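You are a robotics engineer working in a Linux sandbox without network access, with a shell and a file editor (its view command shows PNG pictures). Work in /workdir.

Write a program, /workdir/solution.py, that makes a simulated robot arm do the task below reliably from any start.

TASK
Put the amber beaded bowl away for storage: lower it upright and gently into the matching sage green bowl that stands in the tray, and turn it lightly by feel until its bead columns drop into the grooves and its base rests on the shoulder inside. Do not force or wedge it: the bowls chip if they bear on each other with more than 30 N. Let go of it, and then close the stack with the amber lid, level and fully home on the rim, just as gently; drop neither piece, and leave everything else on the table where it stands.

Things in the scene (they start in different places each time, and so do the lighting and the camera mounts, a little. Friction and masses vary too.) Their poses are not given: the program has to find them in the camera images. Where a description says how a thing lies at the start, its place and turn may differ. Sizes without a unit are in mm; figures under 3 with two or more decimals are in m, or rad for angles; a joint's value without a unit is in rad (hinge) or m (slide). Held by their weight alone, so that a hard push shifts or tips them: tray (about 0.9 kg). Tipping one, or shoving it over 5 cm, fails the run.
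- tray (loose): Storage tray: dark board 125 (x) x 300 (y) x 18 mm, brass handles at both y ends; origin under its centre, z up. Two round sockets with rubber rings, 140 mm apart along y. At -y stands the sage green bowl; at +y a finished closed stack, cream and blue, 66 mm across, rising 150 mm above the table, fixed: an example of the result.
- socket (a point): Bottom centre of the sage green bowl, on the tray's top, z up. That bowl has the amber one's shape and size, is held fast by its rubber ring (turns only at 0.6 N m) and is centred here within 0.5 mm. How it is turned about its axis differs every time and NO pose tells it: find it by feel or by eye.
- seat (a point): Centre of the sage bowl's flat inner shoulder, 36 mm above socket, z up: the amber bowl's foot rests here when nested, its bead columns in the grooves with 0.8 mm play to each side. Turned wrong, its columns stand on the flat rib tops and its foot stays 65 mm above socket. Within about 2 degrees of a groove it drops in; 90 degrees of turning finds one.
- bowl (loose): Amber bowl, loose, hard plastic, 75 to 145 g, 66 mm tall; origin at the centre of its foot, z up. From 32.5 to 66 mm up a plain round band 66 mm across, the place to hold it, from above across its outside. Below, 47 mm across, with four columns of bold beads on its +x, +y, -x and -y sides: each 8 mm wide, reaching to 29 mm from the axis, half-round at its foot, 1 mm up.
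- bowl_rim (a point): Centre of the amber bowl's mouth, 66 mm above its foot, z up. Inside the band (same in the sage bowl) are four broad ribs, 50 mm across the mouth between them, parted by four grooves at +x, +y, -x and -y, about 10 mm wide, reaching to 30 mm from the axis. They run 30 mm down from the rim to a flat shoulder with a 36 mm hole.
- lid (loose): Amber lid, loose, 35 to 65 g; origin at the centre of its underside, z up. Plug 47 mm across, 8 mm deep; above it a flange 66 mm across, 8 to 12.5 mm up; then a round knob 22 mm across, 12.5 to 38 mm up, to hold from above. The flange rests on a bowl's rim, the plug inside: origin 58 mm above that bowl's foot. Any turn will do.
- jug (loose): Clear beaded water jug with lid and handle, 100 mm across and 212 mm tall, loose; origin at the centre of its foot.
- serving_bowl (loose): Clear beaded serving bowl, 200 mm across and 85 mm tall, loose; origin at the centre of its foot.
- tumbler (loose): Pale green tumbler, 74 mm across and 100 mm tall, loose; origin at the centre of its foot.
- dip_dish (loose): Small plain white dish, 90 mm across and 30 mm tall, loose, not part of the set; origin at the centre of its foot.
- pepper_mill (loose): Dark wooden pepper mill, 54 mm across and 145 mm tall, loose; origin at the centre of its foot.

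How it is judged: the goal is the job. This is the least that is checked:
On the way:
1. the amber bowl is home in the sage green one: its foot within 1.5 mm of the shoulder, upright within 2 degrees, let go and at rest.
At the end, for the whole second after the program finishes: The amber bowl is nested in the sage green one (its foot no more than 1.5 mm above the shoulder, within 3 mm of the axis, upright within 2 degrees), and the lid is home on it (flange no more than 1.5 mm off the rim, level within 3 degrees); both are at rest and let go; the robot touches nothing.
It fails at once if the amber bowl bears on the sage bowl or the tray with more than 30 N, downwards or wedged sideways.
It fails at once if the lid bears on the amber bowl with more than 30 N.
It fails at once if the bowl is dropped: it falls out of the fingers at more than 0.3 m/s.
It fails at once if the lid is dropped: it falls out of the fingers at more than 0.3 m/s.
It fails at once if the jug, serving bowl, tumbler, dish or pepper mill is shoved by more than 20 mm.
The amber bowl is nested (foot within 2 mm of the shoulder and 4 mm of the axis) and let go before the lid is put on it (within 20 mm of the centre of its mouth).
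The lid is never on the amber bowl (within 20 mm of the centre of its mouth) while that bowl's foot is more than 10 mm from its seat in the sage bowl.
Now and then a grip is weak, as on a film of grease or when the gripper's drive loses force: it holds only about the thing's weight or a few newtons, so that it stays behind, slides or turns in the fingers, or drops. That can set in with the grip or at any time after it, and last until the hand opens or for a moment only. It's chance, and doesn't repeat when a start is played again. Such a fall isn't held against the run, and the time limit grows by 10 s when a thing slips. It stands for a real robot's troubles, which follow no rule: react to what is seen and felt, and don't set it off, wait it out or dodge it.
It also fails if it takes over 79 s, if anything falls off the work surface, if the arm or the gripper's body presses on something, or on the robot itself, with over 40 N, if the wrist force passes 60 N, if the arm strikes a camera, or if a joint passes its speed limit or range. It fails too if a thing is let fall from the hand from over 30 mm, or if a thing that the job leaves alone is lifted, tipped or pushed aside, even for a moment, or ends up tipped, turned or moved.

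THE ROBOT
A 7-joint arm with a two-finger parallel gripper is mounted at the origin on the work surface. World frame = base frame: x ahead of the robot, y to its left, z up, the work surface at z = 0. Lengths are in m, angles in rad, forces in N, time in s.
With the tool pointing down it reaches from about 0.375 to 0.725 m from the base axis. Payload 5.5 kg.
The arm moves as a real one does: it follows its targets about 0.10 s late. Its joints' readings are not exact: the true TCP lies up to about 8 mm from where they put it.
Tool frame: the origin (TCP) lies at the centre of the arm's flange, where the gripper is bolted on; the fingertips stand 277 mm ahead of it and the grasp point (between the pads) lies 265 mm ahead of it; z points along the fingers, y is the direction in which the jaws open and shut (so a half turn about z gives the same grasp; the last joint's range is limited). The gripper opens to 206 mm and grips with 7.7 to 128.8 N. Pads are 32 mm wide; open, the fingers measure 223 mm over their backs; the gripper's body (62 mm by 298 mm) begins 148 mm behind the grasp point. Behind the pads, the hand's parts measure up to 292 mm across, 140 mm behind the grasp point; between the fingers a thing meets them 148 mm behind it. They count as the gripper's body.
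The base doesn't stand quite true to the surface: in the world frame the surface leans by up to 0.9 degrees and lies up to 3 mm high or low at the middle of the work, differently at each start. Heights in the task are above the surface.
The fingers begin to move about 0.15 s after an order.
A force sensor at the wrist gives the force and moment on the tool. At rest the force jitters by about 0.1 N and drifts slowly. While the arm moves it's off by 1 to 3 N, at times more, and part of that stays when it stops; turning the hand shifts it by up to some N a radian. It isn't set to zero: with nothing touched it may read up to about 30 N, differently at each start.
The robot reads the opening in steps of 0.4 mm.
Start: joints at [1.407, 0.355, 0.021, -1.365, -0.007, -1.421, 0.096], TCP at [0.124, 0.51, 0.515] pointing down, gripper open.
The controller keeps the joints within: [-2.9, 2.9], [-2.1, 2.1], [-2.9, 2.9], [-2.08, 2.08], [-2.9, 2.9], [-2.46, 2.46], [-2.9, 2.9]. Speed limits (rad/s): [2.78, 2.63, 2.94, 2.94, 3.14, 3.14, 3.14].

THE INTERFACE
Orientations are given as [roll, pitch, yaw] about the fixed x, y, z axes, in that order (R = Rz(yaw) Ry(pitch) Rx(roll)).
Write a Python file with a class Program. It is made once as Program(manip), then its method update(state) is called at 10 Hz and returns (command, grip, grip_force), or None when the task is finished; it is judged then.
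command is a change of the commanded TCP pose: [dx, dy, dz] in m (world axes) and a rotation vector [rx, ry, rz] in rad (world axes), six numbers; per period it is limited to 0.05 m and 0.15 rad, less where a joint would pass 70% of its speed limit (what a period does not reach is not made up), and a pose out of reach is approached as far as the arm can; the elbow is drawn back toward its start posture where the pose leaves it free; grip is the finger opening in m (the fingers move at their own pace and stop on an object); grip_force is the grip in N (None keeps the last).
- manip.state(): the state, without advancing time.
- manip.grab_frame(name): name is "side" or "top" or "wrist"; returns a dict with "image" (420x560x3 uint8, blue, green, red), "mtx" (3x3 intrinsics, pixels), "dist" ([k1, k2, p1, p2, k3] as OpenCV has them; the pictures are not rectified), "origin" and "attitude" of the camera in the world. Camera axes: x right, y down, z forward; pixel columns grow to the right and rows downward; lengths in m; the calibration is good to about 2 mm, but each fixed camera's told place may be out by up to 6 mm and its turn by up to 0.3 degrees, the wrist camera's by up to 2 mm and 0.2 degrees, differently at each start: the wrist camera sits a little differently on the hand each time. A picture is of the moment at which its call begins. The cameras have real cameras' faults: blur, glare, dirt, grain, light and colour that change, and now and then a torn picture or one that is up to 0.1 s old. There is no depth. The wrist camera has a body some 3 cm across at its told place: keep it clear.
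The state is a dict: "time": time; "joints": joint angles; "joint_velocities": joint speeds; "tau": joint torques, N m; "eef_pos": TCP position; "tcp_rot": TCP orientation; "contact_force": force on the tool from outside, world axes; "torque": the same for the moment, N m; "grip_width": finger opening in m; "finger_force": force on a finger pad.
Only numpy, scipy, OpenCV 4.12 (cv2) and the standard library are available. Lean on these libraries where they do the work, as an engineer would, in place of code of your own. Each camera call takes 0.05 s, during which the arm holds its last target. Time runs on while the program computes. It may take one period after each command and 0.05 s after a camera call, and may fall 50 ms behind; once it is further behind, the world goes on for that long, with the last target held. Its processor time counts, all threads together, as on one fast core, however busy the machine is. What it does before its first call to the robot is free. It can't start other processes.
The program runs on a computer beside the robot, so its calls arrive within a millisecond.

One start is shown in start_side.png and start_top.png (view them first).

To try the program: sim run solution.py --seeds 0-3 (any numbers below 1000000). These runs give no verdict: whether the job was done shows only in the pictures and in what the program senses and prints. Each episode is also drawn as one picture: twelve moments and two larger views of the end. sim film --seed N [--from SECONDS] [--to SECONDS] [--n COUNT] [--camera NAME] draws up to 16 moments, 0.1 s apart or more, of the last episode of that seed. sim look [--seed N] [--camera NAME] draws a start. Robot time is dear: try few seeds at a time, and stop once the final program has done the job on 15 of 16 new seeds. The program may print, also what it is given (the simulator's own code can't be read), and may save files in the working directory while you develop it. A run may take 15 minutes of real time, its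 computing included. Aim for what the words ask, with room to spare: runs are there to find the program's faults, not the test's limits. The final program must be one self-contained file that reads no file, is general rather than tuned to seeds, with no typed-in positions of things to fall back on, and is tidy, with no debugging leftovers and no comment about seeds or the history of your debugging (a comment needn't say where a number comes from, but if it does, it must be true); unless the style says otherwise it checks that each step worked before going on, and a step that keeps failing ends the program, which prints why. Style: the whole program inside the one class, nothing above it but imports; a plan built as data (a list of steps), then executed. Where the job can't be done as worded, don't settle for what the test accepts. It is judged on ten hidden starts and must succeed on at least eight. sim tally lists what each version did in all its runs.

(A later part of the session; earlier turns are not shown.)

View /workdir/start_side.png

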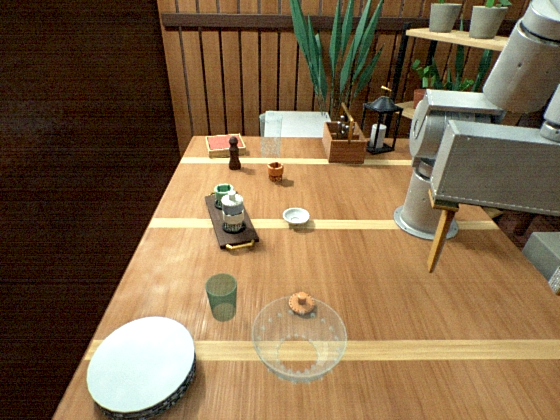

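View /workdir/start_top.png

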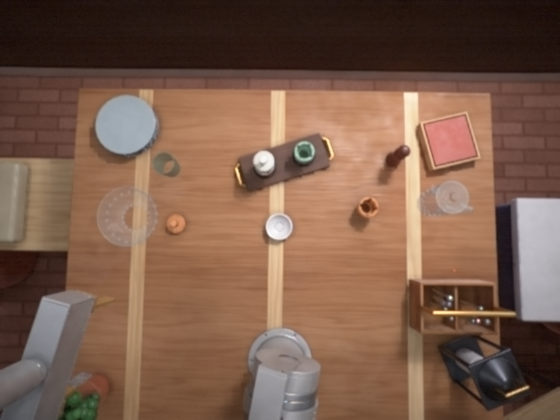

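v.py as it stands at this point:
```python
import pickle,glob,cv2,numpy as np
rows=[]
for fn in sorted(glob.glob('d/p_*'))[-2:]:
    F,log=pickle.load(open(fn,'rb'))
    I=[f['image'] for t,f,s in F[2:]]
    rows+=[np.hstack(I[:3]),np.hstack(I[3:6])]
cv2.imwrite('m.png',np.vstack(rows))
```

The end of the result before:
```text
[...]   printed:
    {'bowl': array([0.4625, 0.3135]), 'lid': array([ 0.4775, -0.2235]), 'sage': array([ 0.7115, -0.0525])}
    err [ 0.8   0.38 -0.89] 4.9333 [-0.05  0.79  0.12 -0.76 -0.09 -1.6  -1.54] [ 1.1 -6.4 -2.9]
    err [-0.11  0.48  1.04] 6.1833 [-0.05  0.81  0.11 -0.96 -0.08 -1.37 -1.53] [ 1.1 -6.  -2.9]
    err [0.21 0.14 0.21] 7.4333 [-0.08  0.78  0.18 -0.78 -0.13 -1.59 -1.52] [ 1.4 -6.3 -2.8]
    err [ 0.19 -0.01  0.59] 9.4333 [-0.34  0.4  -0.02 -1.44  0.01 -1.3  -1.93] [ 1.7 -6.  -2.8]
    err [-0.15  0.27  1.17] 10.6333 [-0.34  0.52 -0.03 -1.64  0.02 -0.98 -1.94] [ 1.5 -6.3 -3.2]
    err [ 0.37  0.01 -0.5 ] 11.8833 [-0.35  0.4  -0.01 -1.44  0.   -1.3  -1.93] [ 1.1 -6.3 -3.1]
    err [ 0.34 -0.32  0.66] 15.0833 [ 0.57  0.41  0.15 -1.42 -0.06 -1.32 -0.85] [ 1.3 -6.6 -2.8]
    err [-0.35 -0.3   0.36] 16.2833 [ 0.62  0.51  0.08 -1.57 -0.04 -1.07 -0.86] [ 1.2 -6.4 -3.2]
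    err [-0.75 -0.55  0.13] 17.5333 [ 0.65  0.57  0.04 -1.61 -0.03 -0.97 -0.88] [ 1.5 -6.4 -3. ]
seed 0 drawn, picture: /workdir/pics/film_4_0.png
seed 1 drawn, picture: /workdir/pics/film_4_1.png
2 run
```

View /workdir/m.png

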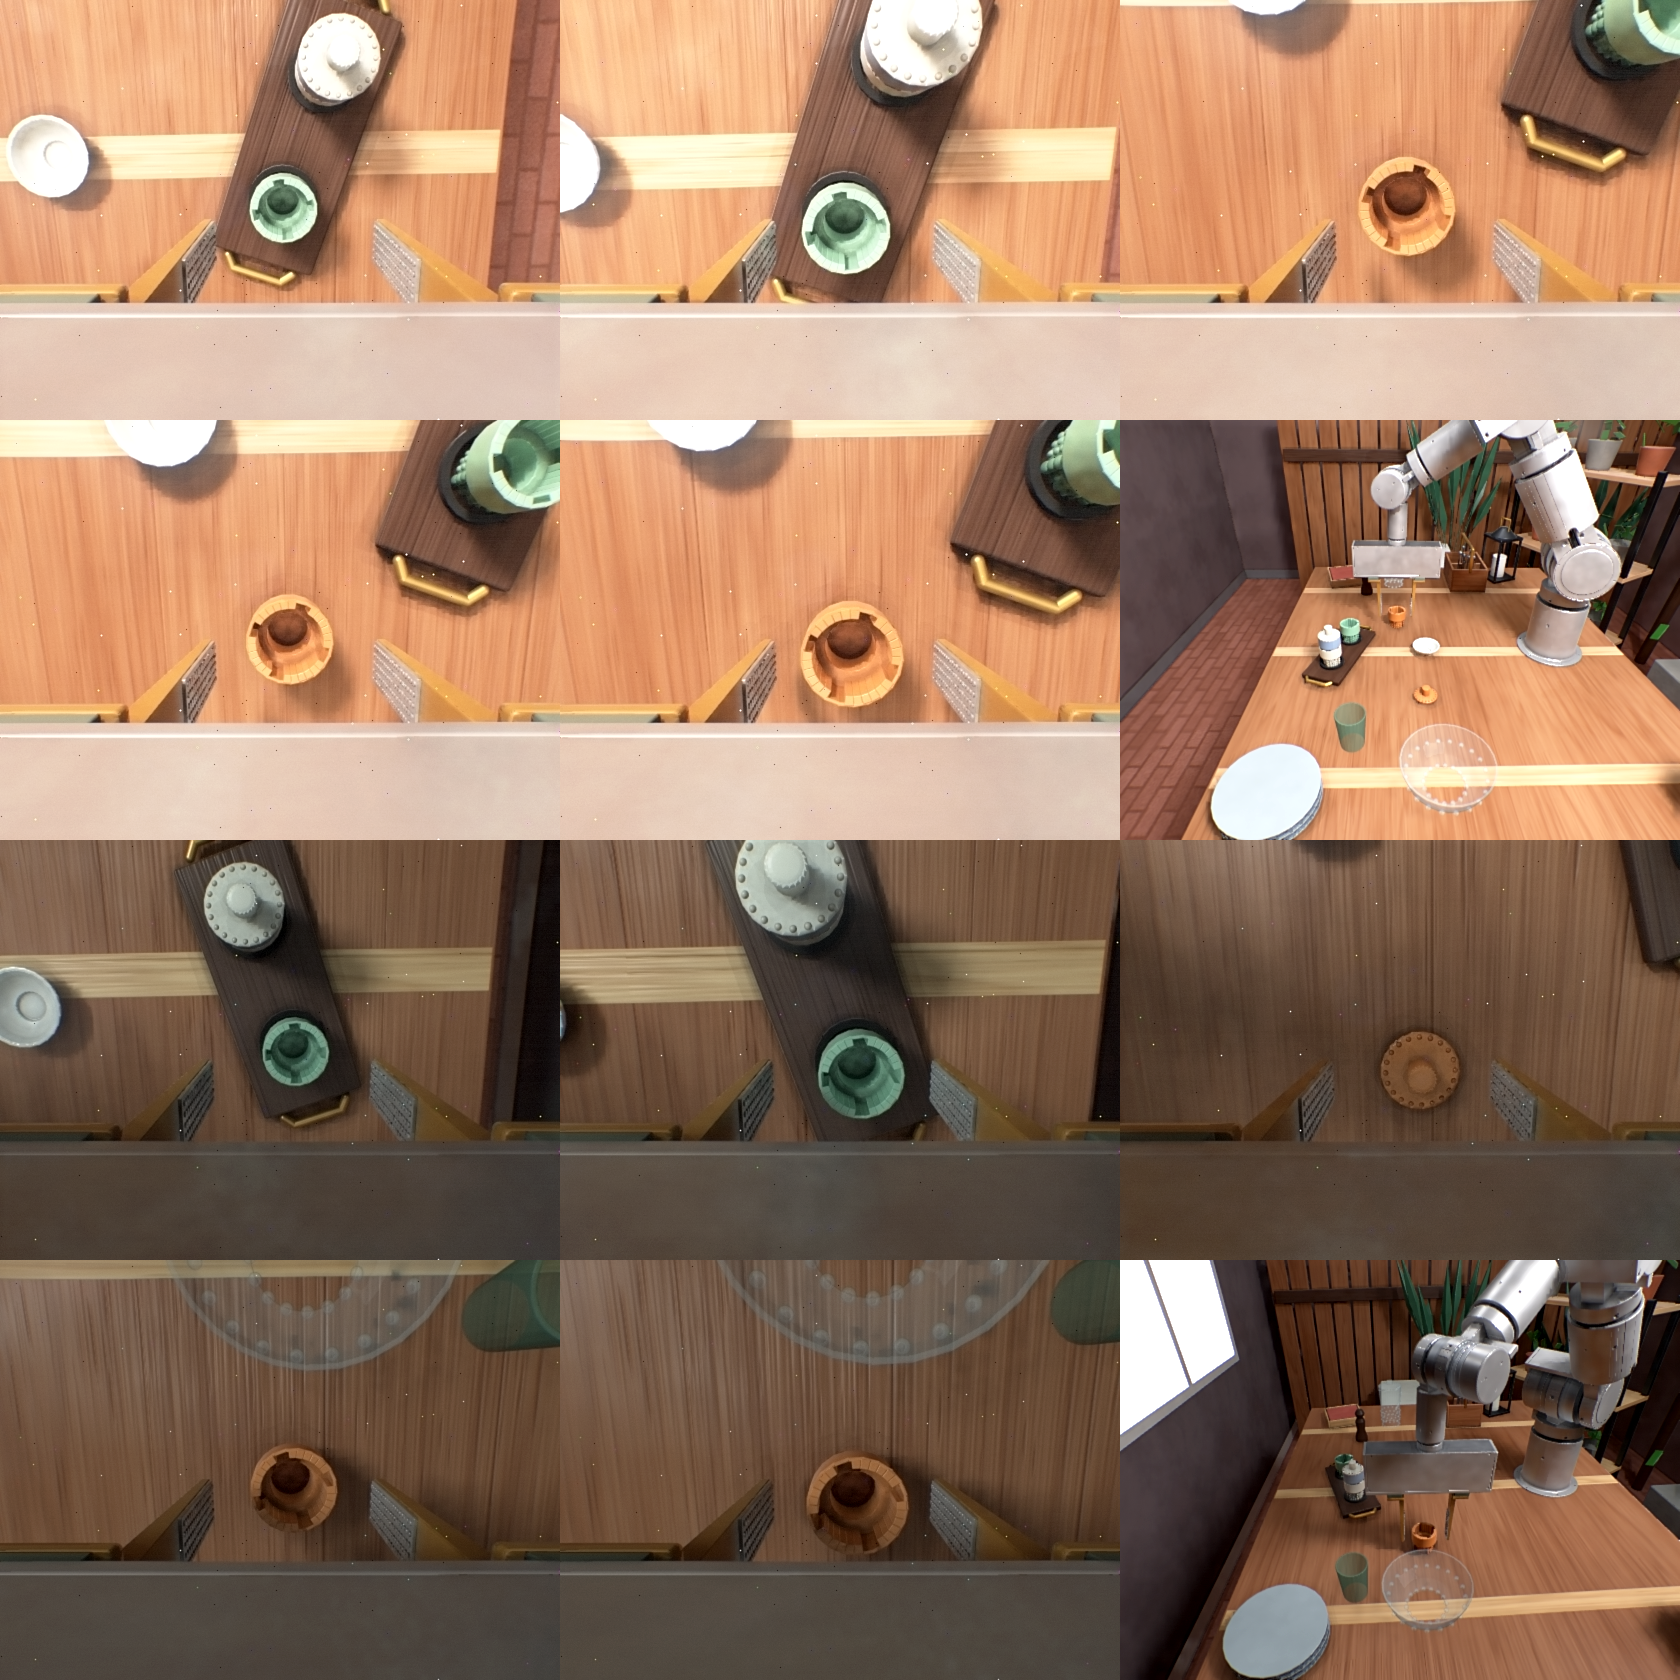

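```bash
cd /workdir; cat > v.py <<'E'
import pickle,glob,cv2,numpy as np
np.set_printoptions(precision=2,suppress=True,linewidth=200)
rows=[]
for fn in sorted(glob.glob('d/p_*'))[-2:]:
    F,log=pickle.load(open(fn,'rb'))
    I=[cv2.resize(f['image'][150:300,220:370],None,fx=3.6,fy=3.6,interpolation=cv2.INTER_CUBIC) for t,f,s in F if t in('sage','lid','bowl_lo')]
    rows+=[np.hstack(I[:3])]
cv2.imwrite('m.png',np.vstack(rows))
for st,p,r in log[36:76]: print(round(st['time'],2),p*1e3,(st['eef_pos']-p)*1e3,st['contact_force'],st['torque'],np.degrees(st['tcp_rot']))
E
python3 v.py
```

View /workdir/m.png

```text
3.93 [684.77 -35.36 466.33] [-19.02  13.08   5.07] [ 0.67 -6.51 -3.92] [-0.1  -0.01 -0.06] [179.51  -0.14  88.75]
4.03 [691.35 -41.76 465.76] [-15.87  10.18   4.82] [ 1.49 -6.27 -3.27] [-0.11 -0.01 -0.05] [179.51  -0.12  88.99]
4.13 [696.18 -46.46 465.35] [-12.5    7.1    4.55] [ 1.69 -6.6  -2.96] [-0.11 -0.01 -0.05] [179.5   -0.12  89.2 ]
4.23 [699.15 -49.34 465.09] [-8.96  3.83  4.22] [ 1.98 -7.2  -3.03] [-0.12 -0.04 -0.06] [179.51  -0.1   89.37]
4.33 [700.16 -50.33 465.  ] [-5.08  0.89  3.45] [ 1.34 -7.07 -2.58] [-0.13 -0.01 -0.04] [179.65  -0.04  89.57]
4.43 [700.16 -50.33 465.  ] [-1.52 -0.37  2.04] [ 1.81 -6.81 -2.91] [-0.1  -0.05 -0.05] [179.76  -0.08  89.78]
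4.53 [700.16 -50.33 465.  ] [-0.19 -0.23  0.84] [ 1.64 -6.38 -3.27] [-0.08 -0.03 -0.05] [179.89  -0.1   89.94]
4.63 [700.16 -50.33 465.  ] [0.11 0.26 0.63] [ 1.58 -6.15 -2.75] [-0.06 -0.01 -0.06] [179.93  -0.08  90.08]
4.73 [700.16 -50.33 465.  ] [0.51 0.57 0.45] [ 1.24 -6.38 -2.93] [-0.06  0.   -0.05] [179.92  -0.06  90.1 ]
4.83 [700.16 -50.33 465.  ] [0.84 0.56 0.12] [ 1.37 -6.24 -2.6 ] [-0.06 -0.01 -0.05] [179.93  -0.07  90.07]
4.93 [700.16 -50.33 460.01] [0.8  0.38 4.1 ] [ 1.09 -6.36 -2.87] [-0.07 -0.01 -0.05] [-179.95   -0.07   90.05]
5.08 [700.16 -50.33 447.16] [ 0.14  0.16 15.39] [ 1.7  -5.84 -2.31] [-0.06 -0.09 -0.05] [-179.72   -0.09   90.02]
5.18 [700.16 -50.33 429.58] [ 0.04  0.22 28.75] [ 1.11 -6.61 -0.45] [-0.11  0.01 -0.05] [-179.82   -0.08   90.03]
5.28 [700.16 -50.33 410.42] [ 0.68  1.27 35.78] [ 1.43 -6.11 -2.54] [-0.   -0.06 -0.05] [179.96  -0.08  90.19]
5.38 [700.16 -50.33 392.84] [-0.28  1.07 37.57] [ 0.93 -6.76 -2.83] [-0.07  0.01 -0.06] [179.95   0.05  90.24]
5.48 [700.16 -50.33 379.99] [-1.16  0.17 33.27] [ 1.03 -6.08 -2.86] [-0.07  0.02 -0.05] [179.92   0.09  90.15]
5.58 [700.16 -50.33 375.  ] [-1.54 -0.46 21.1 ] [ 1.33 -6.27 -3.9 ] [-0.08  0.02 -0.06] [-179.99    0.11   90.1 ]
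5.68 [700.16 -50.33 375.  ] [-1.71 -0.43  7.97] [ 1.03 -6.28 -4.98] [-0.07  0.03 -0.05] [-179.85    0.07   90.11]
5.78 [700.16 -50.33 375.  ] [-1.17 -0.29  1.98] [ 1.23 -6.34 -4.66] [-0.06  0.02 -0.05] [-179.85   -0.     90.1 ]
5.88 [700.16 -50.33 375.  ] [-0.64 -0.27  1.21] [ 1.01 -6.29 -3.29] [-0.07  0.01 -0.05] [-179.93   -0.01   90.03]
5.98 [700.16 -50.33 375.  ] [-0.48 -0.26  1.22] [ 0.82 -6.47 -2.98] [-0.06 -0.   -0.05] [-179.98   -0.01   89.96]
6.08 [700.16 -50.33 375.  ] [-0.38 -0.26  1.21] [ 1.23 -6.76 -2.82] [-0.11  0.01 -0.05] [179.99  -0.02  89.91]
6.18 [700.16 -50.33 379.99] [-0.11  0.48 -3.95] [ 1.06 -6.02 -2.91] [-0.02  0.01 -0.05] [179.97  -0.1   89.92]
6.33 [700.16 -50.33 392.84] [  0.49   0.95 -17.03] [ 0.81 -5.89 -3.17] [-0.06  0.01 -0.05] [179.93  -0.12  90.01]
6.43 [700.16 -50.33 410.42] [ -0.11   0.68 -33.13] [ 1.72 -5.73 -5.13] [-0.07 -0.01 -0.05] [-179.73   -0.1    90.02]
6.53 [700.16 -50.33 429.58] [ -0.65   0.42 -40.94] [ 0.57 -6.13 -5.12] [-0.08  0.06 -0.06] [-179.38   -0.09   90.02]
6.63 [700.16 -50.33 447.16] [  0.33   0.24 -39.16] [ 1.68 -6.53 -3.21] [-0.07 -0.04 -0.06] [-179.66   -0.1    90.  ]
6.73 [700.16 -50.33 460.01] [  0.85   0.15 -31.52] [ 0.97 -7.37 -1.89] [-0.08 -0.02 -0.06] [-179.89   -0.09   89.99]
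6.83 [700.16 -50.33 465.  ] [  1.21   0.12 -18.67] [ 1.06 -6.17 -3.01] [-0.08 -0.   -0.05] [179.96  -0.1   89.99]
6.93 [700.16 -50.33 465.  ] [ 1.64  0.14 -6.11] [ 0.87 -6.14 -1.4 ] [-0.06 -0.03 -0.06] [179.81  -0.13  89.98]
7.03 [700.16 -50.33 465.  ] [ 1.49  0.13 -0.86] [ 1.78 -6.41 -1.82] [-0.07 -0.03 -0.06] [179.81  -0.13  89.98]
7.13 [700.16 -50.33 465.  ] [ 1.05  0.04 -0.16] [ 1.11 -6.25 -2.59] [-0.06  0.01 -0.05] [179.88  -0.1   89.97]
7.23 [700.16 -50.33 465.  ] [ 0.74 -0.08  0.14] [ 1.28 -6.71 -3.02] [-0.08 -0.   -0.05] [179.91  -0.06  89.96]
7.33 [700.16 -50.33 465.  ] [0.39 0.03 0.14] [ 1.05 -6.36 -3.08] [-0.06  0.01 -0.05] [179.97  -0.06  89.98]
7.43 [697.35 -52.6  465.  ] [3.02 2.41 0.21] [ 1.37 -6.31 -2.8 ] [-0.07  0.   -0.05] [179.99  -0.06  89.99]
7.53 [689.44 -58.99 465.  ] [10.31  8.51  0.34] [ 1.96 -6.14 -3.31] [-0.03 -0.09 -0.05] [-179.96   -0.06   89.99]
7.63 [677.21 -68.86 465.  ] [19.15 16.51  0.18] [ 1.8  -5.77 -2.86] [-0.02 -0.06 -0.06] [-179.76    0.01   90.13]
7.73 [661.45 -81.59 465.  ] [27.54 24.22 -0.42] [ 2.41 -5.21 -2.52] [ 0.08 -0.15 -0.05] [-179.82   -0.05   90.35]
7.83 [642.95 -96.54 465.  ] [33.12 29.08 -0.62] [ 1.34 -5.13 -2.41] [ 0.   -0.1  -0.05] [-179.71   -0.03   90.38]
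7.93 [ 622.49 -113.07  465.  ] [37.11 32.2  -0.4 ] [ 1.89 -6.36 -2.4 ] [-0.03 -0.07 -0.06] [-179.65    0.03   90.36]
```

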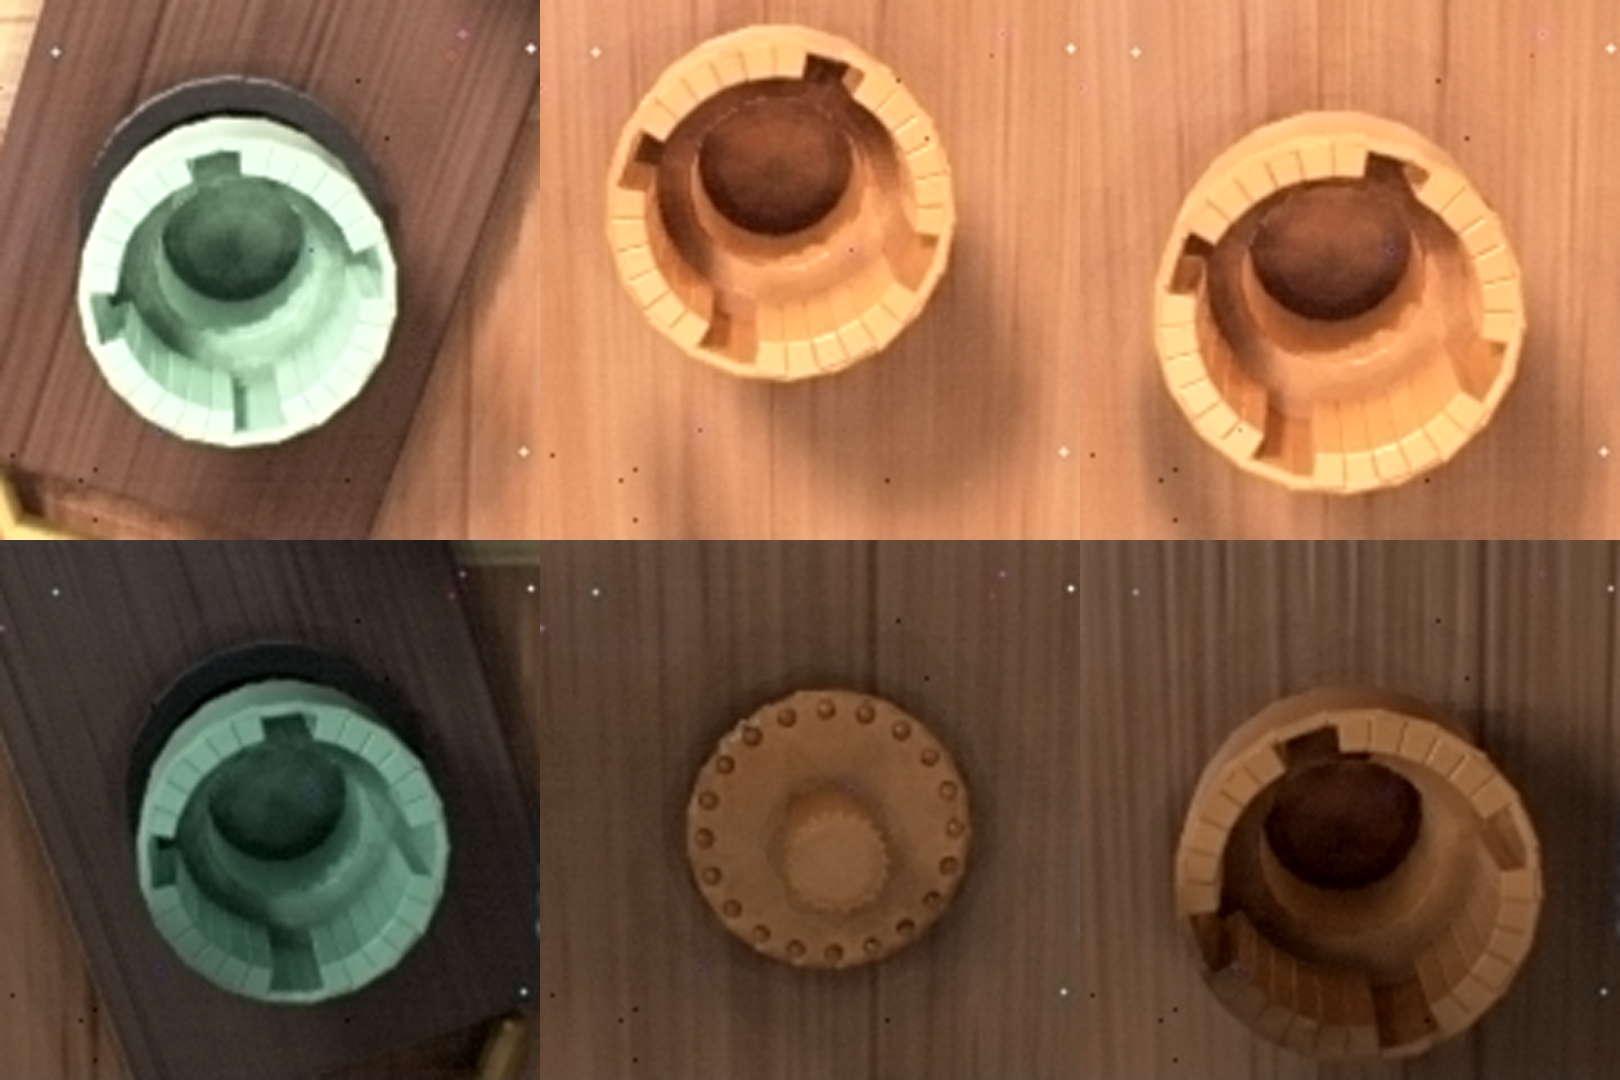

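```bash
cd /workdir; cat > vis.py <<'E'
import cv2
import numpy as np
from scipy.ndimage import map_coordinates
from scipy.optimize import least_squares
from scipy.spatial.transform import Rotation as Rot
class V:
    @staticmethod
    def project(frame, points):
        p = (points - frame["origin"]) @ Rot.from_euler("xyz", frame["attitude"]).as_matrix()
        x, y = p[..., 0] / p[..., 2], p[..., 1] / p[..., 2]
        k1, k2, p1, p2, k3 = frame["dist"]
        r = x * x + y * y
        k = 1 + r * (k1 + r * (k2 + r * k3))
        K = frame["mtx"]
        return np.stack([K[0, 0] * (x * k + 2 * p1 * x * y + p2 * (r + 2 * x * x)) + K[0, 2],
                         K[1, 1] * (y * k + 2 * p2 * x * y + p1 * (r + 2 * y * y)) + K[1, 2]], -1)
    def sample(self, frame, image, points):
        uv = self.project(frame, points).astype(np.float32)
        return cv2.remap(image, uv, None, cv2.INTER_CUBIC, borderMode=cv2.BORDER_REPLICATE)
    @staticmethod
    def grid(centre, half, step):
        g = np.arange(-round(half / step), round(half / step) + 1) * step
        x, y = np.meshgrid(g, g)
        return np.stack([x, y, 0 * x], -1) + centre
    @staticmethod
    def roundness(plan, radii, floor):
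        gx, gy = (cv2.Sobel(plan, -1, a, 1 - a, scale=1 / 8) for a in (1, 0))
        xx, yy, xy = (gx * gx).sum(2), (gy * gy).sum(2), (gx * gy).sum(2)
        norm = xx + yy + floor ** 2
        n = int(max(radii)) + 3
        y, x = np.mgrid[-n:n + 1, -n:n + 1]
        ring = sum(np.exp(-(np.hypot(x, y) - r) ** 2) for r in radii)
        ring /= ring.sum()
        a = 2 * np.arctan2(y, x)
        return (cv2.filter2D((xx - yy) / norm, -1, ring * np.cos(a))
                + cv2.filter2D(2 * xy / norm, -1, ring * np.sin(a)))
    @staticmethod
    def outline(kind, eye):
        """edges as (points, normals), origin at the centre of top face; eye in that frame"""
        a = np.radians(np.arange(0, 360, 4) + 2.0)
        n = np.stack([np.cos(a), np.sin(a), 0 * a], 1)
        up = np.array([0, 0, 1.0])
        facing = n @ eye > 0.033
        if kind == "lid":
            parts = [(n * 0.033 - np.outer(facing, up) * 0.0045, n)]
            k = n[::2][n[::2] @ eye < 0]
            parts.append((k * 0.011 + up * 0.0255, k))
        else:
            parts = [(n * 0.033 - np.outer(facing, up) * 0.0335, n)]
            rib = n[np.abs(n[:, :2]).min(1) > 0.28]
            parts.append((rib * 0.025, rib))
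            hole = n * 0.018 - up * 0.030
            exit_ = hole + (eye - hole) * (0.030 / (eye[2] + 0.030))
            free = np.linalg.norm(exit_, axis=1) < 0.022
            parts.append((hole[free], n[free]))
            gp = np.array([[r, s * 0.0048, 0] for r in (0.026, 0.027, 0.028, 0.029) for s in (1, -1)] + [[0.030, s, 0] for s in (-0.003, 0, 0.003)])
            gn = np.array([[0, s, 0] for r in range(4) for s in (-1, 1)] + [[-1., 0, 0]] * 3)
            turns = Rot.from_euler("z", np.arange(4) * np.pi / 2).as_matrix()
            parts.append((np.vstack([gp @ t.T for t in turns]), np.vstack([gn @ t.T for t in turns])))
        return np.vstack([p for p, _ in parts]), np.vstack([q for _, q in parts]), np.concatenate([[i]*len(p) for i,(p,_) in enumerate(parts)])
    def prep(self, frame):
        im = frame["image"]
        med = cv2.medianBlur(im, 3)
        im = np.where(cv2.absdiff(im, med).max(2, keepdims=True) > 40, med, im)
        return cv2.GaussianBlur(np.sqrt(im.astype(np.float32) + 4), (0, 0), 0.7)
    def fit(self, frame, kind, guess, reach, tilt_w=0.3):
        im = self.prep(frame)
        g = self.grid(guess, reach + 0.04, 0.001)
        plan = cv2.GaussianBlur(self.sample(frame, im, g), (0, 0), 0.7)
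        s = self.roundness(plan, (33,) if kind == "lid" else (25, 33), 0.12)[40:-40, 40:-40]
        c = g[40:-40, 40:-40][np.unravel_index(s.argmax(), s.shape)]
        yaw = 0
        if kind != "lid":
            a = np.radians(np.arange(360))
            n = np.stack([np.cos(a), np.sin(a), 0 * a], 1)
            v = self.sample(frame, im, c + n * np.array([0.0265, 0.0275, 0.0285])[:, None, None]).mean((0, 2))
            v = v.reshape(4, 90).mean(0)
            sc = sum(np.roll(v, k) + np.roll(v, -k) for k in range(11, 19)) - sum(np.roll(v, k) + np.roll(v, -k) for k in range(1, 9))
            yaw = a[sc.argmax()]
        R0 = Rot.from_euler("z", yaw)
        x = np.zeros(6)
        P, N, grp = self.outline(kind, R0.inv().apply(frame["origin"] - c))
        pose = lambda x: (c + x[:3] * 1e-3, Rot.from_rotvec(np.radians(x[3:])) * R0)
        for span in (2.5, 1.6, 1.0, 1.0):
            p, R = pose(x)
            W, M = p + R.apply(P), R.apply(N)
            t = np.arange(-span - .2, span + .21, 0.1)
            T = np.cross(M, R.apply([0, 0, 1]))
            prof = sum(self.sample(frame, im, W[:, None] + M[:, None] * t[:, None] * 1e-3 + T[:, None] * o) for o in (-5e-4, 0, 5e-4)) / 3
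            gr = np.linalg.norm(prof[:, 4:] - prof[:, :-4], axis=2) / 0.4
            j = gr.argmax(1)
            peak = gr.max(1)
            ok = (j > 0) & (j < gr.shape[1] - 1)
            w = ok * np.minimum(peak / 0.5, 1)
            uv = self.project(frame, W + M * t[2:-2][j, None] * 1e-3)
            d = self.project(frame, W + T * 1e-3) - self.project(frame, W)
            nrm = np.stack([-d[:, 1], d[:, 0]], 1) / np.linalg.norm(d, axis=1, keepdims=True)
            def gaps(x):
                p, R = pose(x)
                return ((self.project(frame, p + R.apply(P)) - uv) * nrm).sum(1)
            x = least_squares(lambda x: np.r_[w * gaps(x), tilt_w * x[3:5], 0.01 * x[5]], x, loss="cauchy", f_scale=0.4, max_nfev=8).x
        e = gaps(x)
        p, R = pose(x)
        self.dbg = (self.project(frame, p + R.apply(P)), uv, w, e, grp)
        return p, R, float(np.mean(ok & (np.abs(e) < 0.7) & (peak > .1))), s.max()
E
cat > v2.py <<'E'
import pickle,glob,cv2,numpy as np,time
from vis import *
np.set_printoptions(precision=2,suppress=True,linewidth=200)
v=V();rows=[]
for k,fn in enumerate(sorted(glob.glob('d/p_*'))[-2:]):
    F,log=pickle.load(open(fn,'rb'));I=[]
    for t,f,s in F[2:7]:
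        kind='lid' if t=='lid' and k==1 else 'bowl'
        z=.084 if 'sage' in t else .0125 if kind=='lid' else .066
        t0=time.time();p,R,q,c=v.fit(f,kind,np.r_[s['eef_pos'][:2],z],.03)
        m,uv,w,e,g=v.dbg
        print(t,p*1e3,R.as_euler('zyx',True),round(q,2),round(c,2),round(time.time()-t0,3),[np.round(np.median(e[(g==i)&(w>.3)]),2) for i in set(g)])
        o=m.mean(0).astype(int)-65;im=cv2.resize(f['image'][o[1]:o[1]+130,o[0]:o[0]+130],None,fx=3,fy=3,interpolation=cv2.INTER_CUBIC)
        for a,b,ww in zip(m,uv,w):
            cv2.circle(im,tuple(np.round((a-o+.5)*3-.5).astype(int)),1,(255,0,0) if ww>.3 else (0,0,255),-1)
        I.append(im)
    rows.append(np.hstack(I))
cv2.imwrite('m.png',np.vstack(rows))
E
python3 v2.py
```

View /workdir/m.png

```text
sage_hi [687.27 -23.51  84.32] [9.82 0.63 0.16] 0.89 0.8 0.055 [np.float64(0.0), np.float64(0.12), np.float64(-0.2), np.float64(-0.21)]
sage [687.93 -23.17  84.77] [ 9.45  0.28 -0.09] 0.84 0.76 0.052 [np.float64(-0.08), np.float64(0.25), np.float64(-0.1), np.float64(-0.3)]
lid [ 527.7  -149.64   64.99] [71.01  0.16  0.34] 0.65 0.74 0.054 [np.float64(-0.25), np.float64(0.58), np.float64(-0.0), np.float64(-0.33)]
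bowl [ 527.74 -149.56   64.59] [70.78  0.1   0.12] 0.75 0.74 0.051 [np.float64(-0.16), np.float64(0.46), np.float64(-0.03), np.float64(-0.28)]
bowl_lo [ 527.82 -149.93   65.09] [68.76  0.14  0.12] 0.71 0.74 0.05 [np.float64(-0.17), np.float64(0.52), np.float64(-0.14), np.float64(-0.23)]
sage_hi [705.27 -53.42  79.43] [ 2.72  1.26 -0.8 ] 0.84 0.79 0.049 [np.float64(-0.05), np.float64(0.18), np.float64(-0.05), np.float64(-0.15)]
sage [705.63 -53.87  79.26] [ 3.32  0.79 -0.73] 0.75 0.78 0.051 [np.float64(-0.12), np.float64(0.38), np.float64(-0.14), np.float64(-0.36)]
lid [ 485.96 -235.65    8.68] [ 1.2   0.84 -0.03] 0.97 0.89 0.042 [np.float64(0.0), np.float64(-0.05)]
bowl [460.06 307.54  63.36] [20.21  1.39 -1.14] 0.74 0.71 0.05 [np.float64(-0.11), np.float64(0.48), np.float64(-0.35), np.float64(-0.37)]
bowl_lo [460.43 307.41  63.19] [17.85  1.38 -1.27] 0.68 0.71 0.049 [np.float64(-0.11), np.float64(0.51), np.float64(-0.22), np.float64(-0.47)]
```

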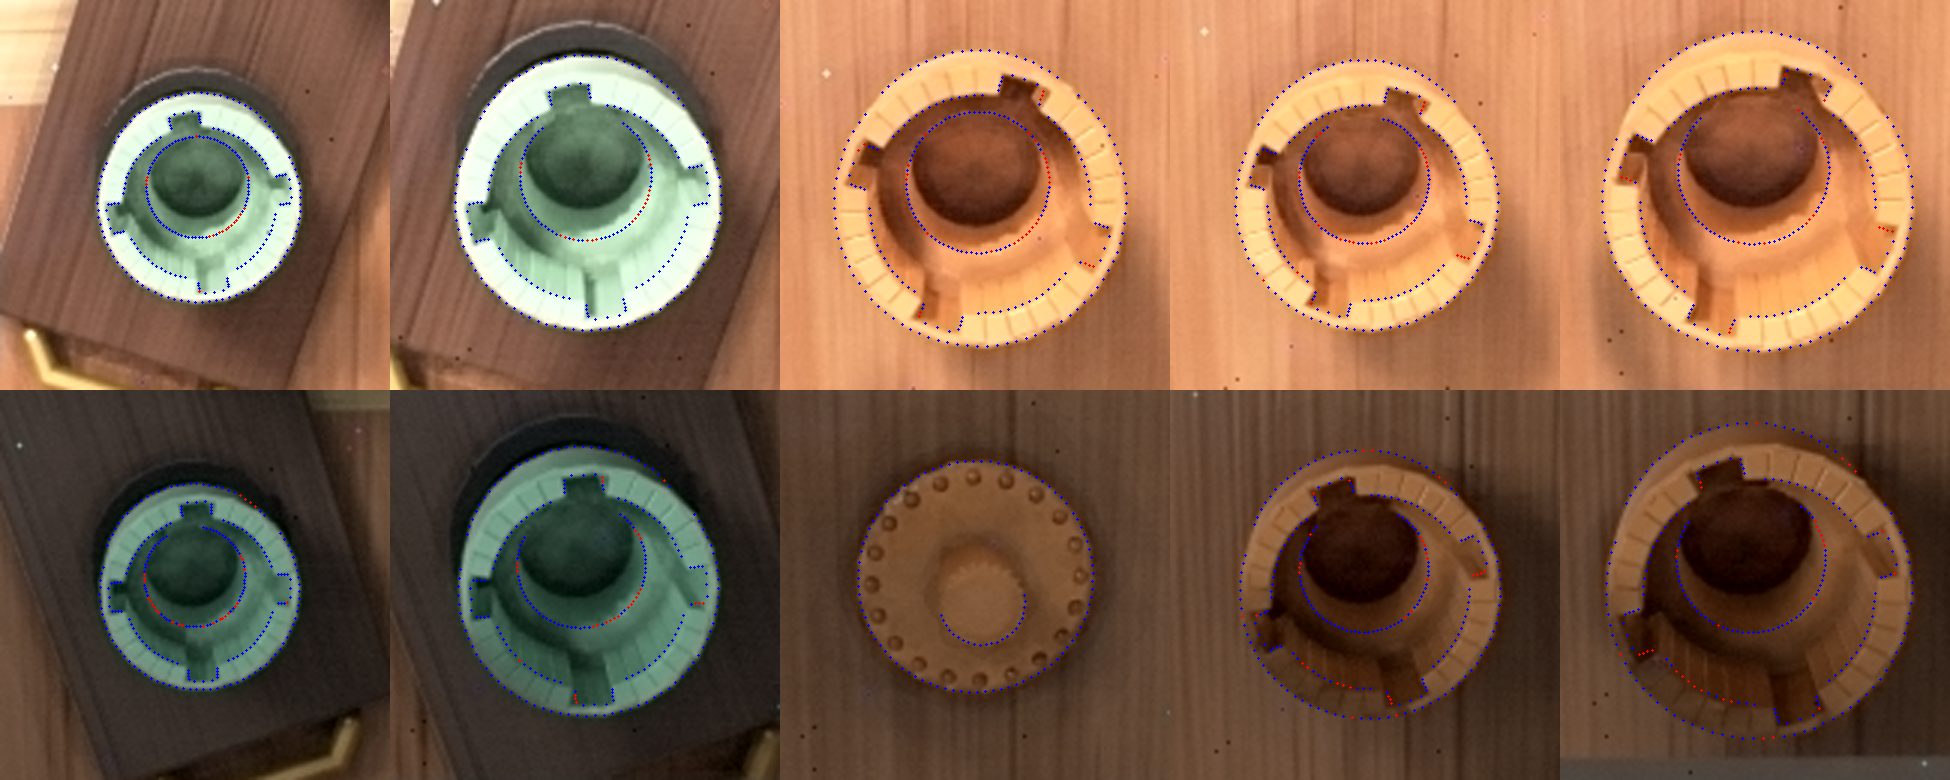

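```bash
cd /workdir; cat > v3.py <<'E'
import pickle,glob,cv2,numpy as np,time
from vis import *
v=V();I=[]
for k,fn in enumerate(sorted(glob.glob('d/p_*'))[-2:]):
    F,log=pickle.load(open(fn,'rb'))
    for t,f,s in F[2:7]:
        if t not in('sage','bowl_lo'):continue
        z=.084 if 'sage' in t else .066
        p,R,q,c=v.fit(f,'bowl',np.r_[s['eef_pos'][:2],z],.03)
        g=v.grid(np.zeros(3),.04,.0001);im=v.sample(f,f['image'],p+g@R.as_matrix().T)
        im=cv2.normalize(im,None,0,255,cv2.NORM_MINMAX)
        for r in(250,300,330):
            for a in np.radians(np.arange(0,360,3)):cv2.circle(im,(int(400+r*np.cos(a)),int(400+r*np.sin(a))),1,(255,0,0),-1)
        for o in(352,448):
            for u in range(0,800,10):cv2.circle(im,(o,u),1,(255,0,0),-1);cv2.circle(im,(u,o),1,(255,0,0),-1)
        I.append(im)
cv2.imwrite('m.png',np.vstack([np.hstack(I[:2]),np.hstack(I[2:])]))
E
python3 v3.py
```

View /workdir/m.png

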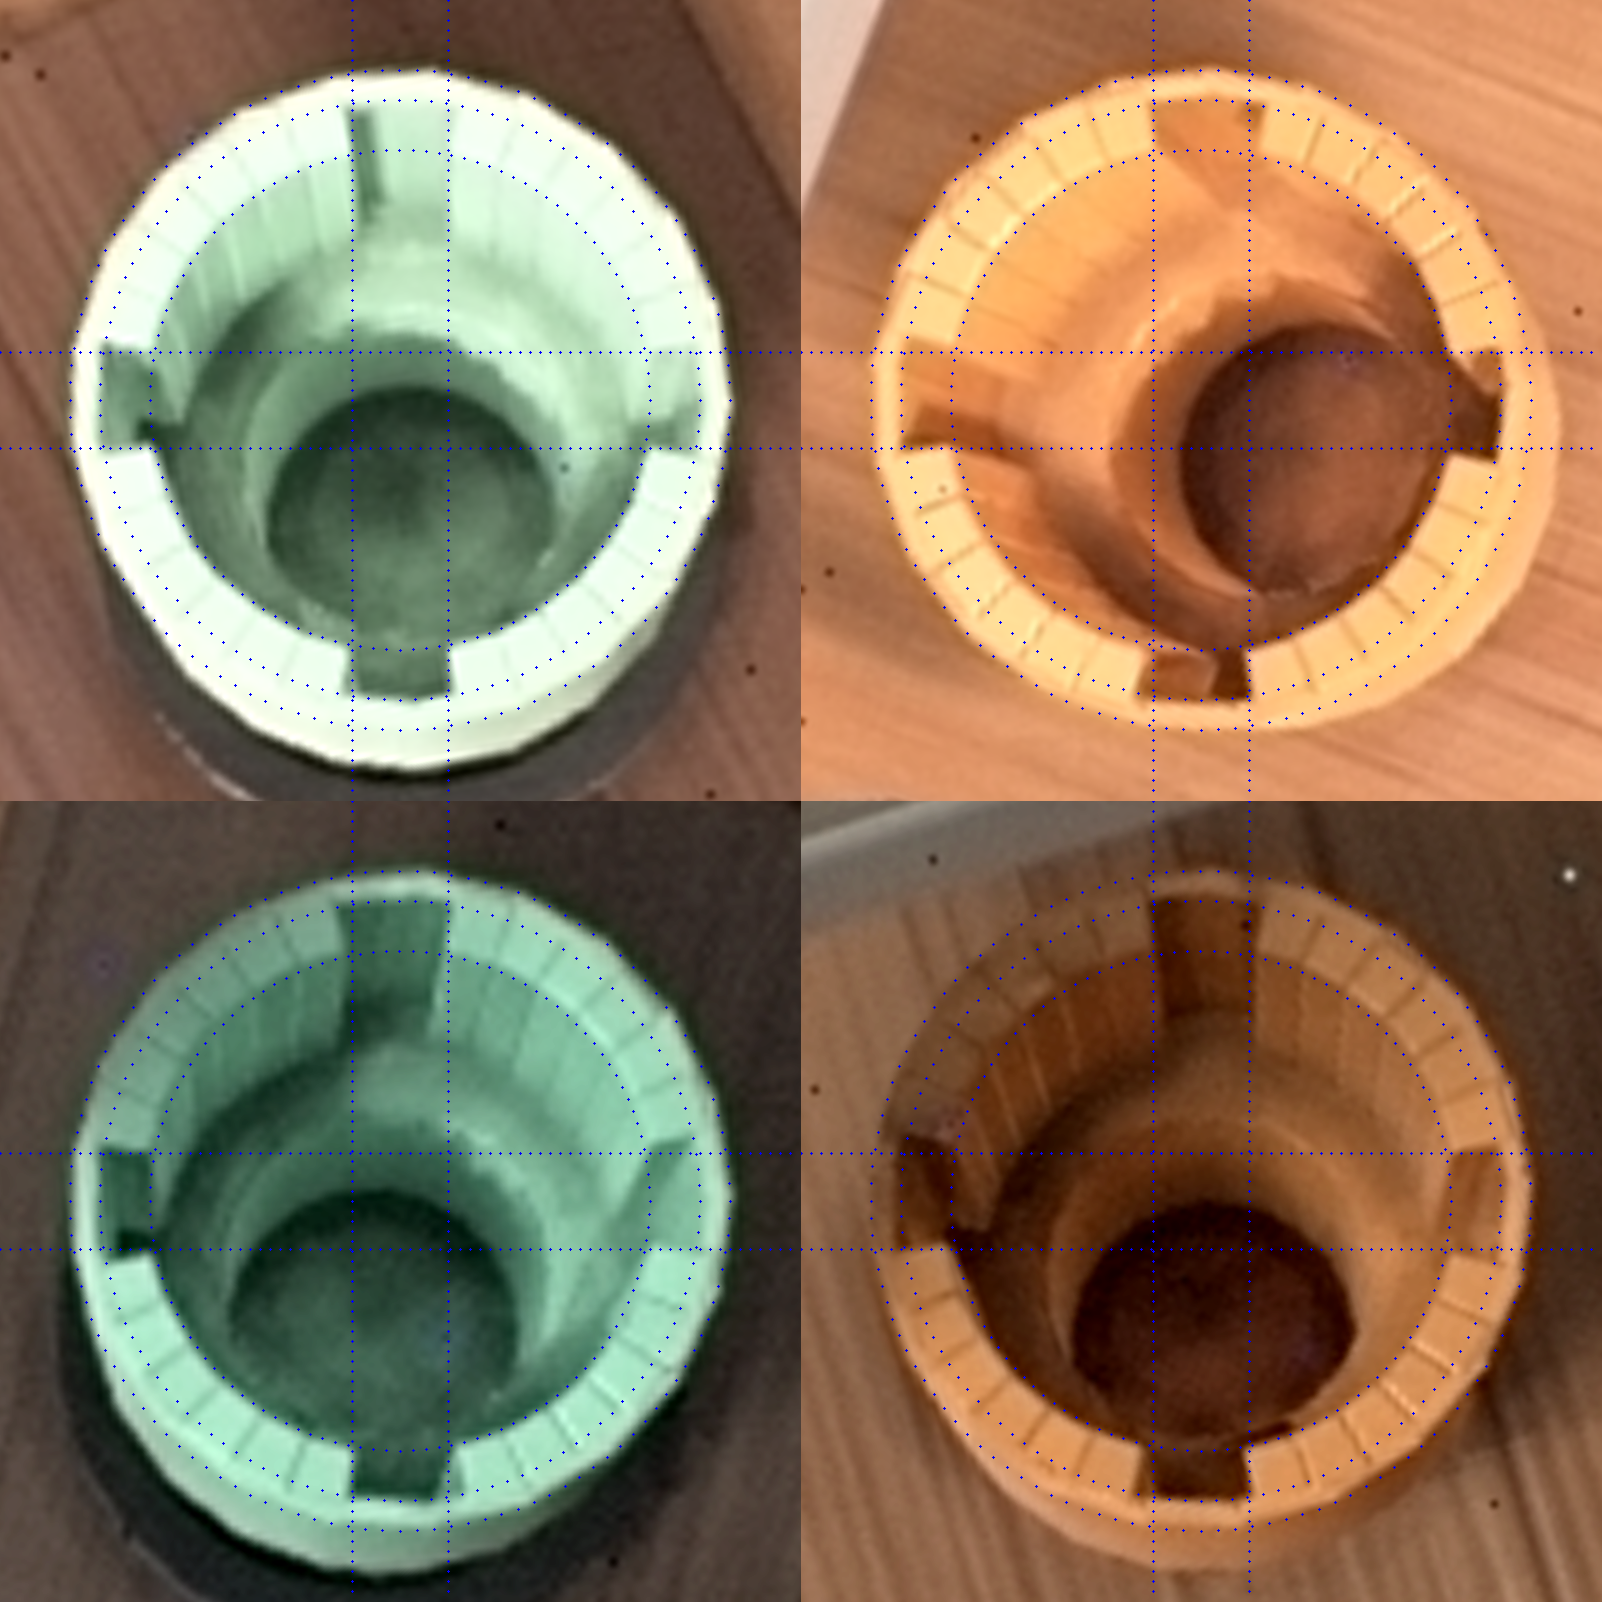

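```bash
cd /workdir; python3 - <<'E'
s=open('vis.py').read()
s=s.replace("class V:","class V:\n    FR,FZ,RIB,OUT,GA,GE=.018,.062,.025,.033,11,.030").replace("    @staticmethod\n    def outline(kind, eye)","    def outline(self,kind, eye)")
s=s.replace("hole = n * 0.018 - up * 0.030","hole = n * self.FR - up * self.FZ").replace("(0.030 / (eye[2] + 0.030))","(self.FZ / (eye[2] + self.FZ))").replace("< 0.022\n","< 0.023\n            free &= n@eye<0\n")
s=s.replace("rib * 0.025","rib * self.RIB").replace("n * 0.033 - np.outer(facing, up) * 0.0335","n * self.OUT - np.outer(facing, up) * 0.0335")
s=s.replace("[r, s * 0.0048, 0]","[r*np.cos(np.radians(self.GA)), s * r*np.sin(np.radians(self.GA)), 0]").replace("[[0.030, s, 0]","[[np.sqrt(self.GE**2-s*s), s, 0]").replace("[[0, s, 0] for r in range(4) for s in (-1, 1)] + [[-1., 0, 0]]","[[-.19, s*.982, 0] for r in range(4) for s in (1, -1)] + [[1., 0, 0]]")
s=s.replace("            j = gr.argmax(1)","            if kind!='lid': gr[grp>0]=np.maximum((prof[:, 4:] - prof[:, :-4]).sum(2)/.4/1.73,0)[grp>0]\n            j = gr.argmax(1)")
open('vis.py','w').write(s)
s=open('v2.py').read().replace("[np.round(np.median(e[(g==i)&(w>.3)]),2) for i in set(g)]","np.array([np.median(e[(g==i)&(w>.3)]) for i in set(g)])").replace("v=V();","v=V();import sys;exec(sys.argv[1]);")
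open('v2.py','w').write(s)
E
for a in "pass" "v.FZ=.060" "v.FZ=.064"; do echo $a; python3 v2.py "$a"; done; python3 v2.py pass >/dev/null
```

View /workdir/m.png

```text
pass
sage_hi [687.25 -23.54  84.44] [9.55 0.31 0.7 ] 0.97 0.8 0.054 [-0.07  0.14 -0.11 -0.06]
sage [687.94 -23.29  84.63] [9.7  0.28 0.56] 0.99 0.76 0.047 [-0.13  0.25 -0.07 -0.19]
lid [ 527.66 -149.77   65.08] [69.9   0.19  0.63] 0.87 0.74 0.063 [-0.27  0.46 -0.02  0.15]
bowl [ 527.68 -149.71   64.51] [69.88  0.15  0.36] 0.91 0.74 0.049 [-0.25  0.48 -0.08  0.01]
bowl_lo [ 527.84 -149.99   65.04] [69.95  0.11  0.26] 0.87 0.74 0.048 [-0.16  0.57 -0.04  0.06]
sage_hi [705.28 -53.63  78.76] [ 2.43  0.69 -0.06] 0.97 0.79 0.046 [-0.12  0.29 -0.06  0.  ]
sage [705.64 -53.95  79.39] [ 2.28  0.72 -0.22] 0.9 0.78 0.047 [-0.14  0.38 -0.11  0.15]
lid [ 485.96 -235.65    8.68] [ 1.2   0.84 -0.03] 0.97 0.89 0.042 [ 0.   -0.05]
bowl [459.95 307.44  63.58] [19.22  0.97 -0.58] 0.86 0.71 0.045 [-0.16  0.48 -0.19  0.23]
bowl_lo [460.35 307.3   63.52] [19.18  1.05 -0.62] 0.8 0.71 0.047 [-0.17  0.6  -0.12  0.33]
v.FZ=.060
sage_hi [687.24 -23.56  84.59] [9.64 0.23 1.14] 0.97 0.8 0.049 [-0.02  0.13 -0.15 -0.05]
sage [687.95 -23.37  84.51] [9.76 0.28 1.04] 0.97 0.76 0.043 [-0.14  0.28 -0.12 -0.12]
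lid [ 527.68 -149.85   64.8 ] [69.85  0.21  1.02] 0.86 0.74 0.05 [-0.26  0.58 -0.09  0.16]
bowl [ 527.72 -149.85   64.  ] [69.94  0.21  0.78] 0.91 0.74 0.048 [-0.23  0.56 -0.11  0.  ]
bowl_lo [ 527.83 -150.01   65.11] [69.95  0.15  0.76] 0.82 0.74 0.048 [-0.3   0.63 -0.14  0.01]
sage_hi [705.33 -53.67  78.72] [2.47 0.83 0.3 ] 0.97 0.79 0.044 [-0.15  0.31 -0.09 -0.03]
sage [705.66 -54.09  79.13] [2.31 0.78 0.28] 0.89 0.78 0.045 [-0.14  0.38 -0.19  0.24]
lid [ 485.96 -235.65    8.68] [ 1.2   0.84 -0.03] 0.97 0.89 0.042 [ 0.   -0.05]
bowl [460.02 307.33  63.34] [19.22  1.15 -0.13] 0.83 0.71 0.046 [-0.16  0.57 -0.25  0.23]
bowl_lo [460.33 307.37  63.74] [19.18  1.06 -0.08] 0.73 0.71 0.051 [-0.19  0.58 -0.21  0.33]
v.FZ=.064
sage_hi [687.23 -23.45  84.73] [9.66 0.25 0.34] 0.98 0.8 0.051 [ 0.01  0.02 -0.06 -0.1 ]
sage [687.91 -23.23  84.73] [9.79 0.19 0.14] 0.99 0.76 0.043 [-0.11  0.15  0.   -0.16]
lid [ 527.66 -149.65   65.35] [69.88  0.18  0.22] 0.86 0.74 0.051 [-0.27  0.44 -0.01  0.15]
bowl [ 527.67 -149.61   64.69] [69.92  0.09 -0.03] 0.92 0.74 0.051 [-0.22  0.43  0.01  0.02]
bowl_lo [ 527.84 -149.8    65.43] [69.97  0.13 -0.2 ] 0.87 0.74 0.048 [-0.18  0.48 -0.    0.17]
sage_hi [705.26 -53.51  79.28] [ 2.45  0.66 -0.35] 0.97 0.79 0.045 [-0.1   0.29  0.02  0.01]
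sage [705.62 -53.89  79.48] [ 2.34  0.59 -0.63] 0.91 0.78 0.05 [-0.14  0.3   0.02  0.15]
lid [ 485.96 -235.65    8.68] [ 1.2   0.84 -0.03] 0.97 0.89 0.042 [ 0.   -0.05]
bowl [459.97 307.53  63.86] [19.24  0.98 -0.98] 0.88 0.71 0.049 [-0.15  0.39 -0.08  0.22]
bowl_lo [460.31 307.34  63.59] [19.13  0.9  -1.06] 0.82 0.71 0.048 [-0.19  0.54 -0.09  0.37]
```

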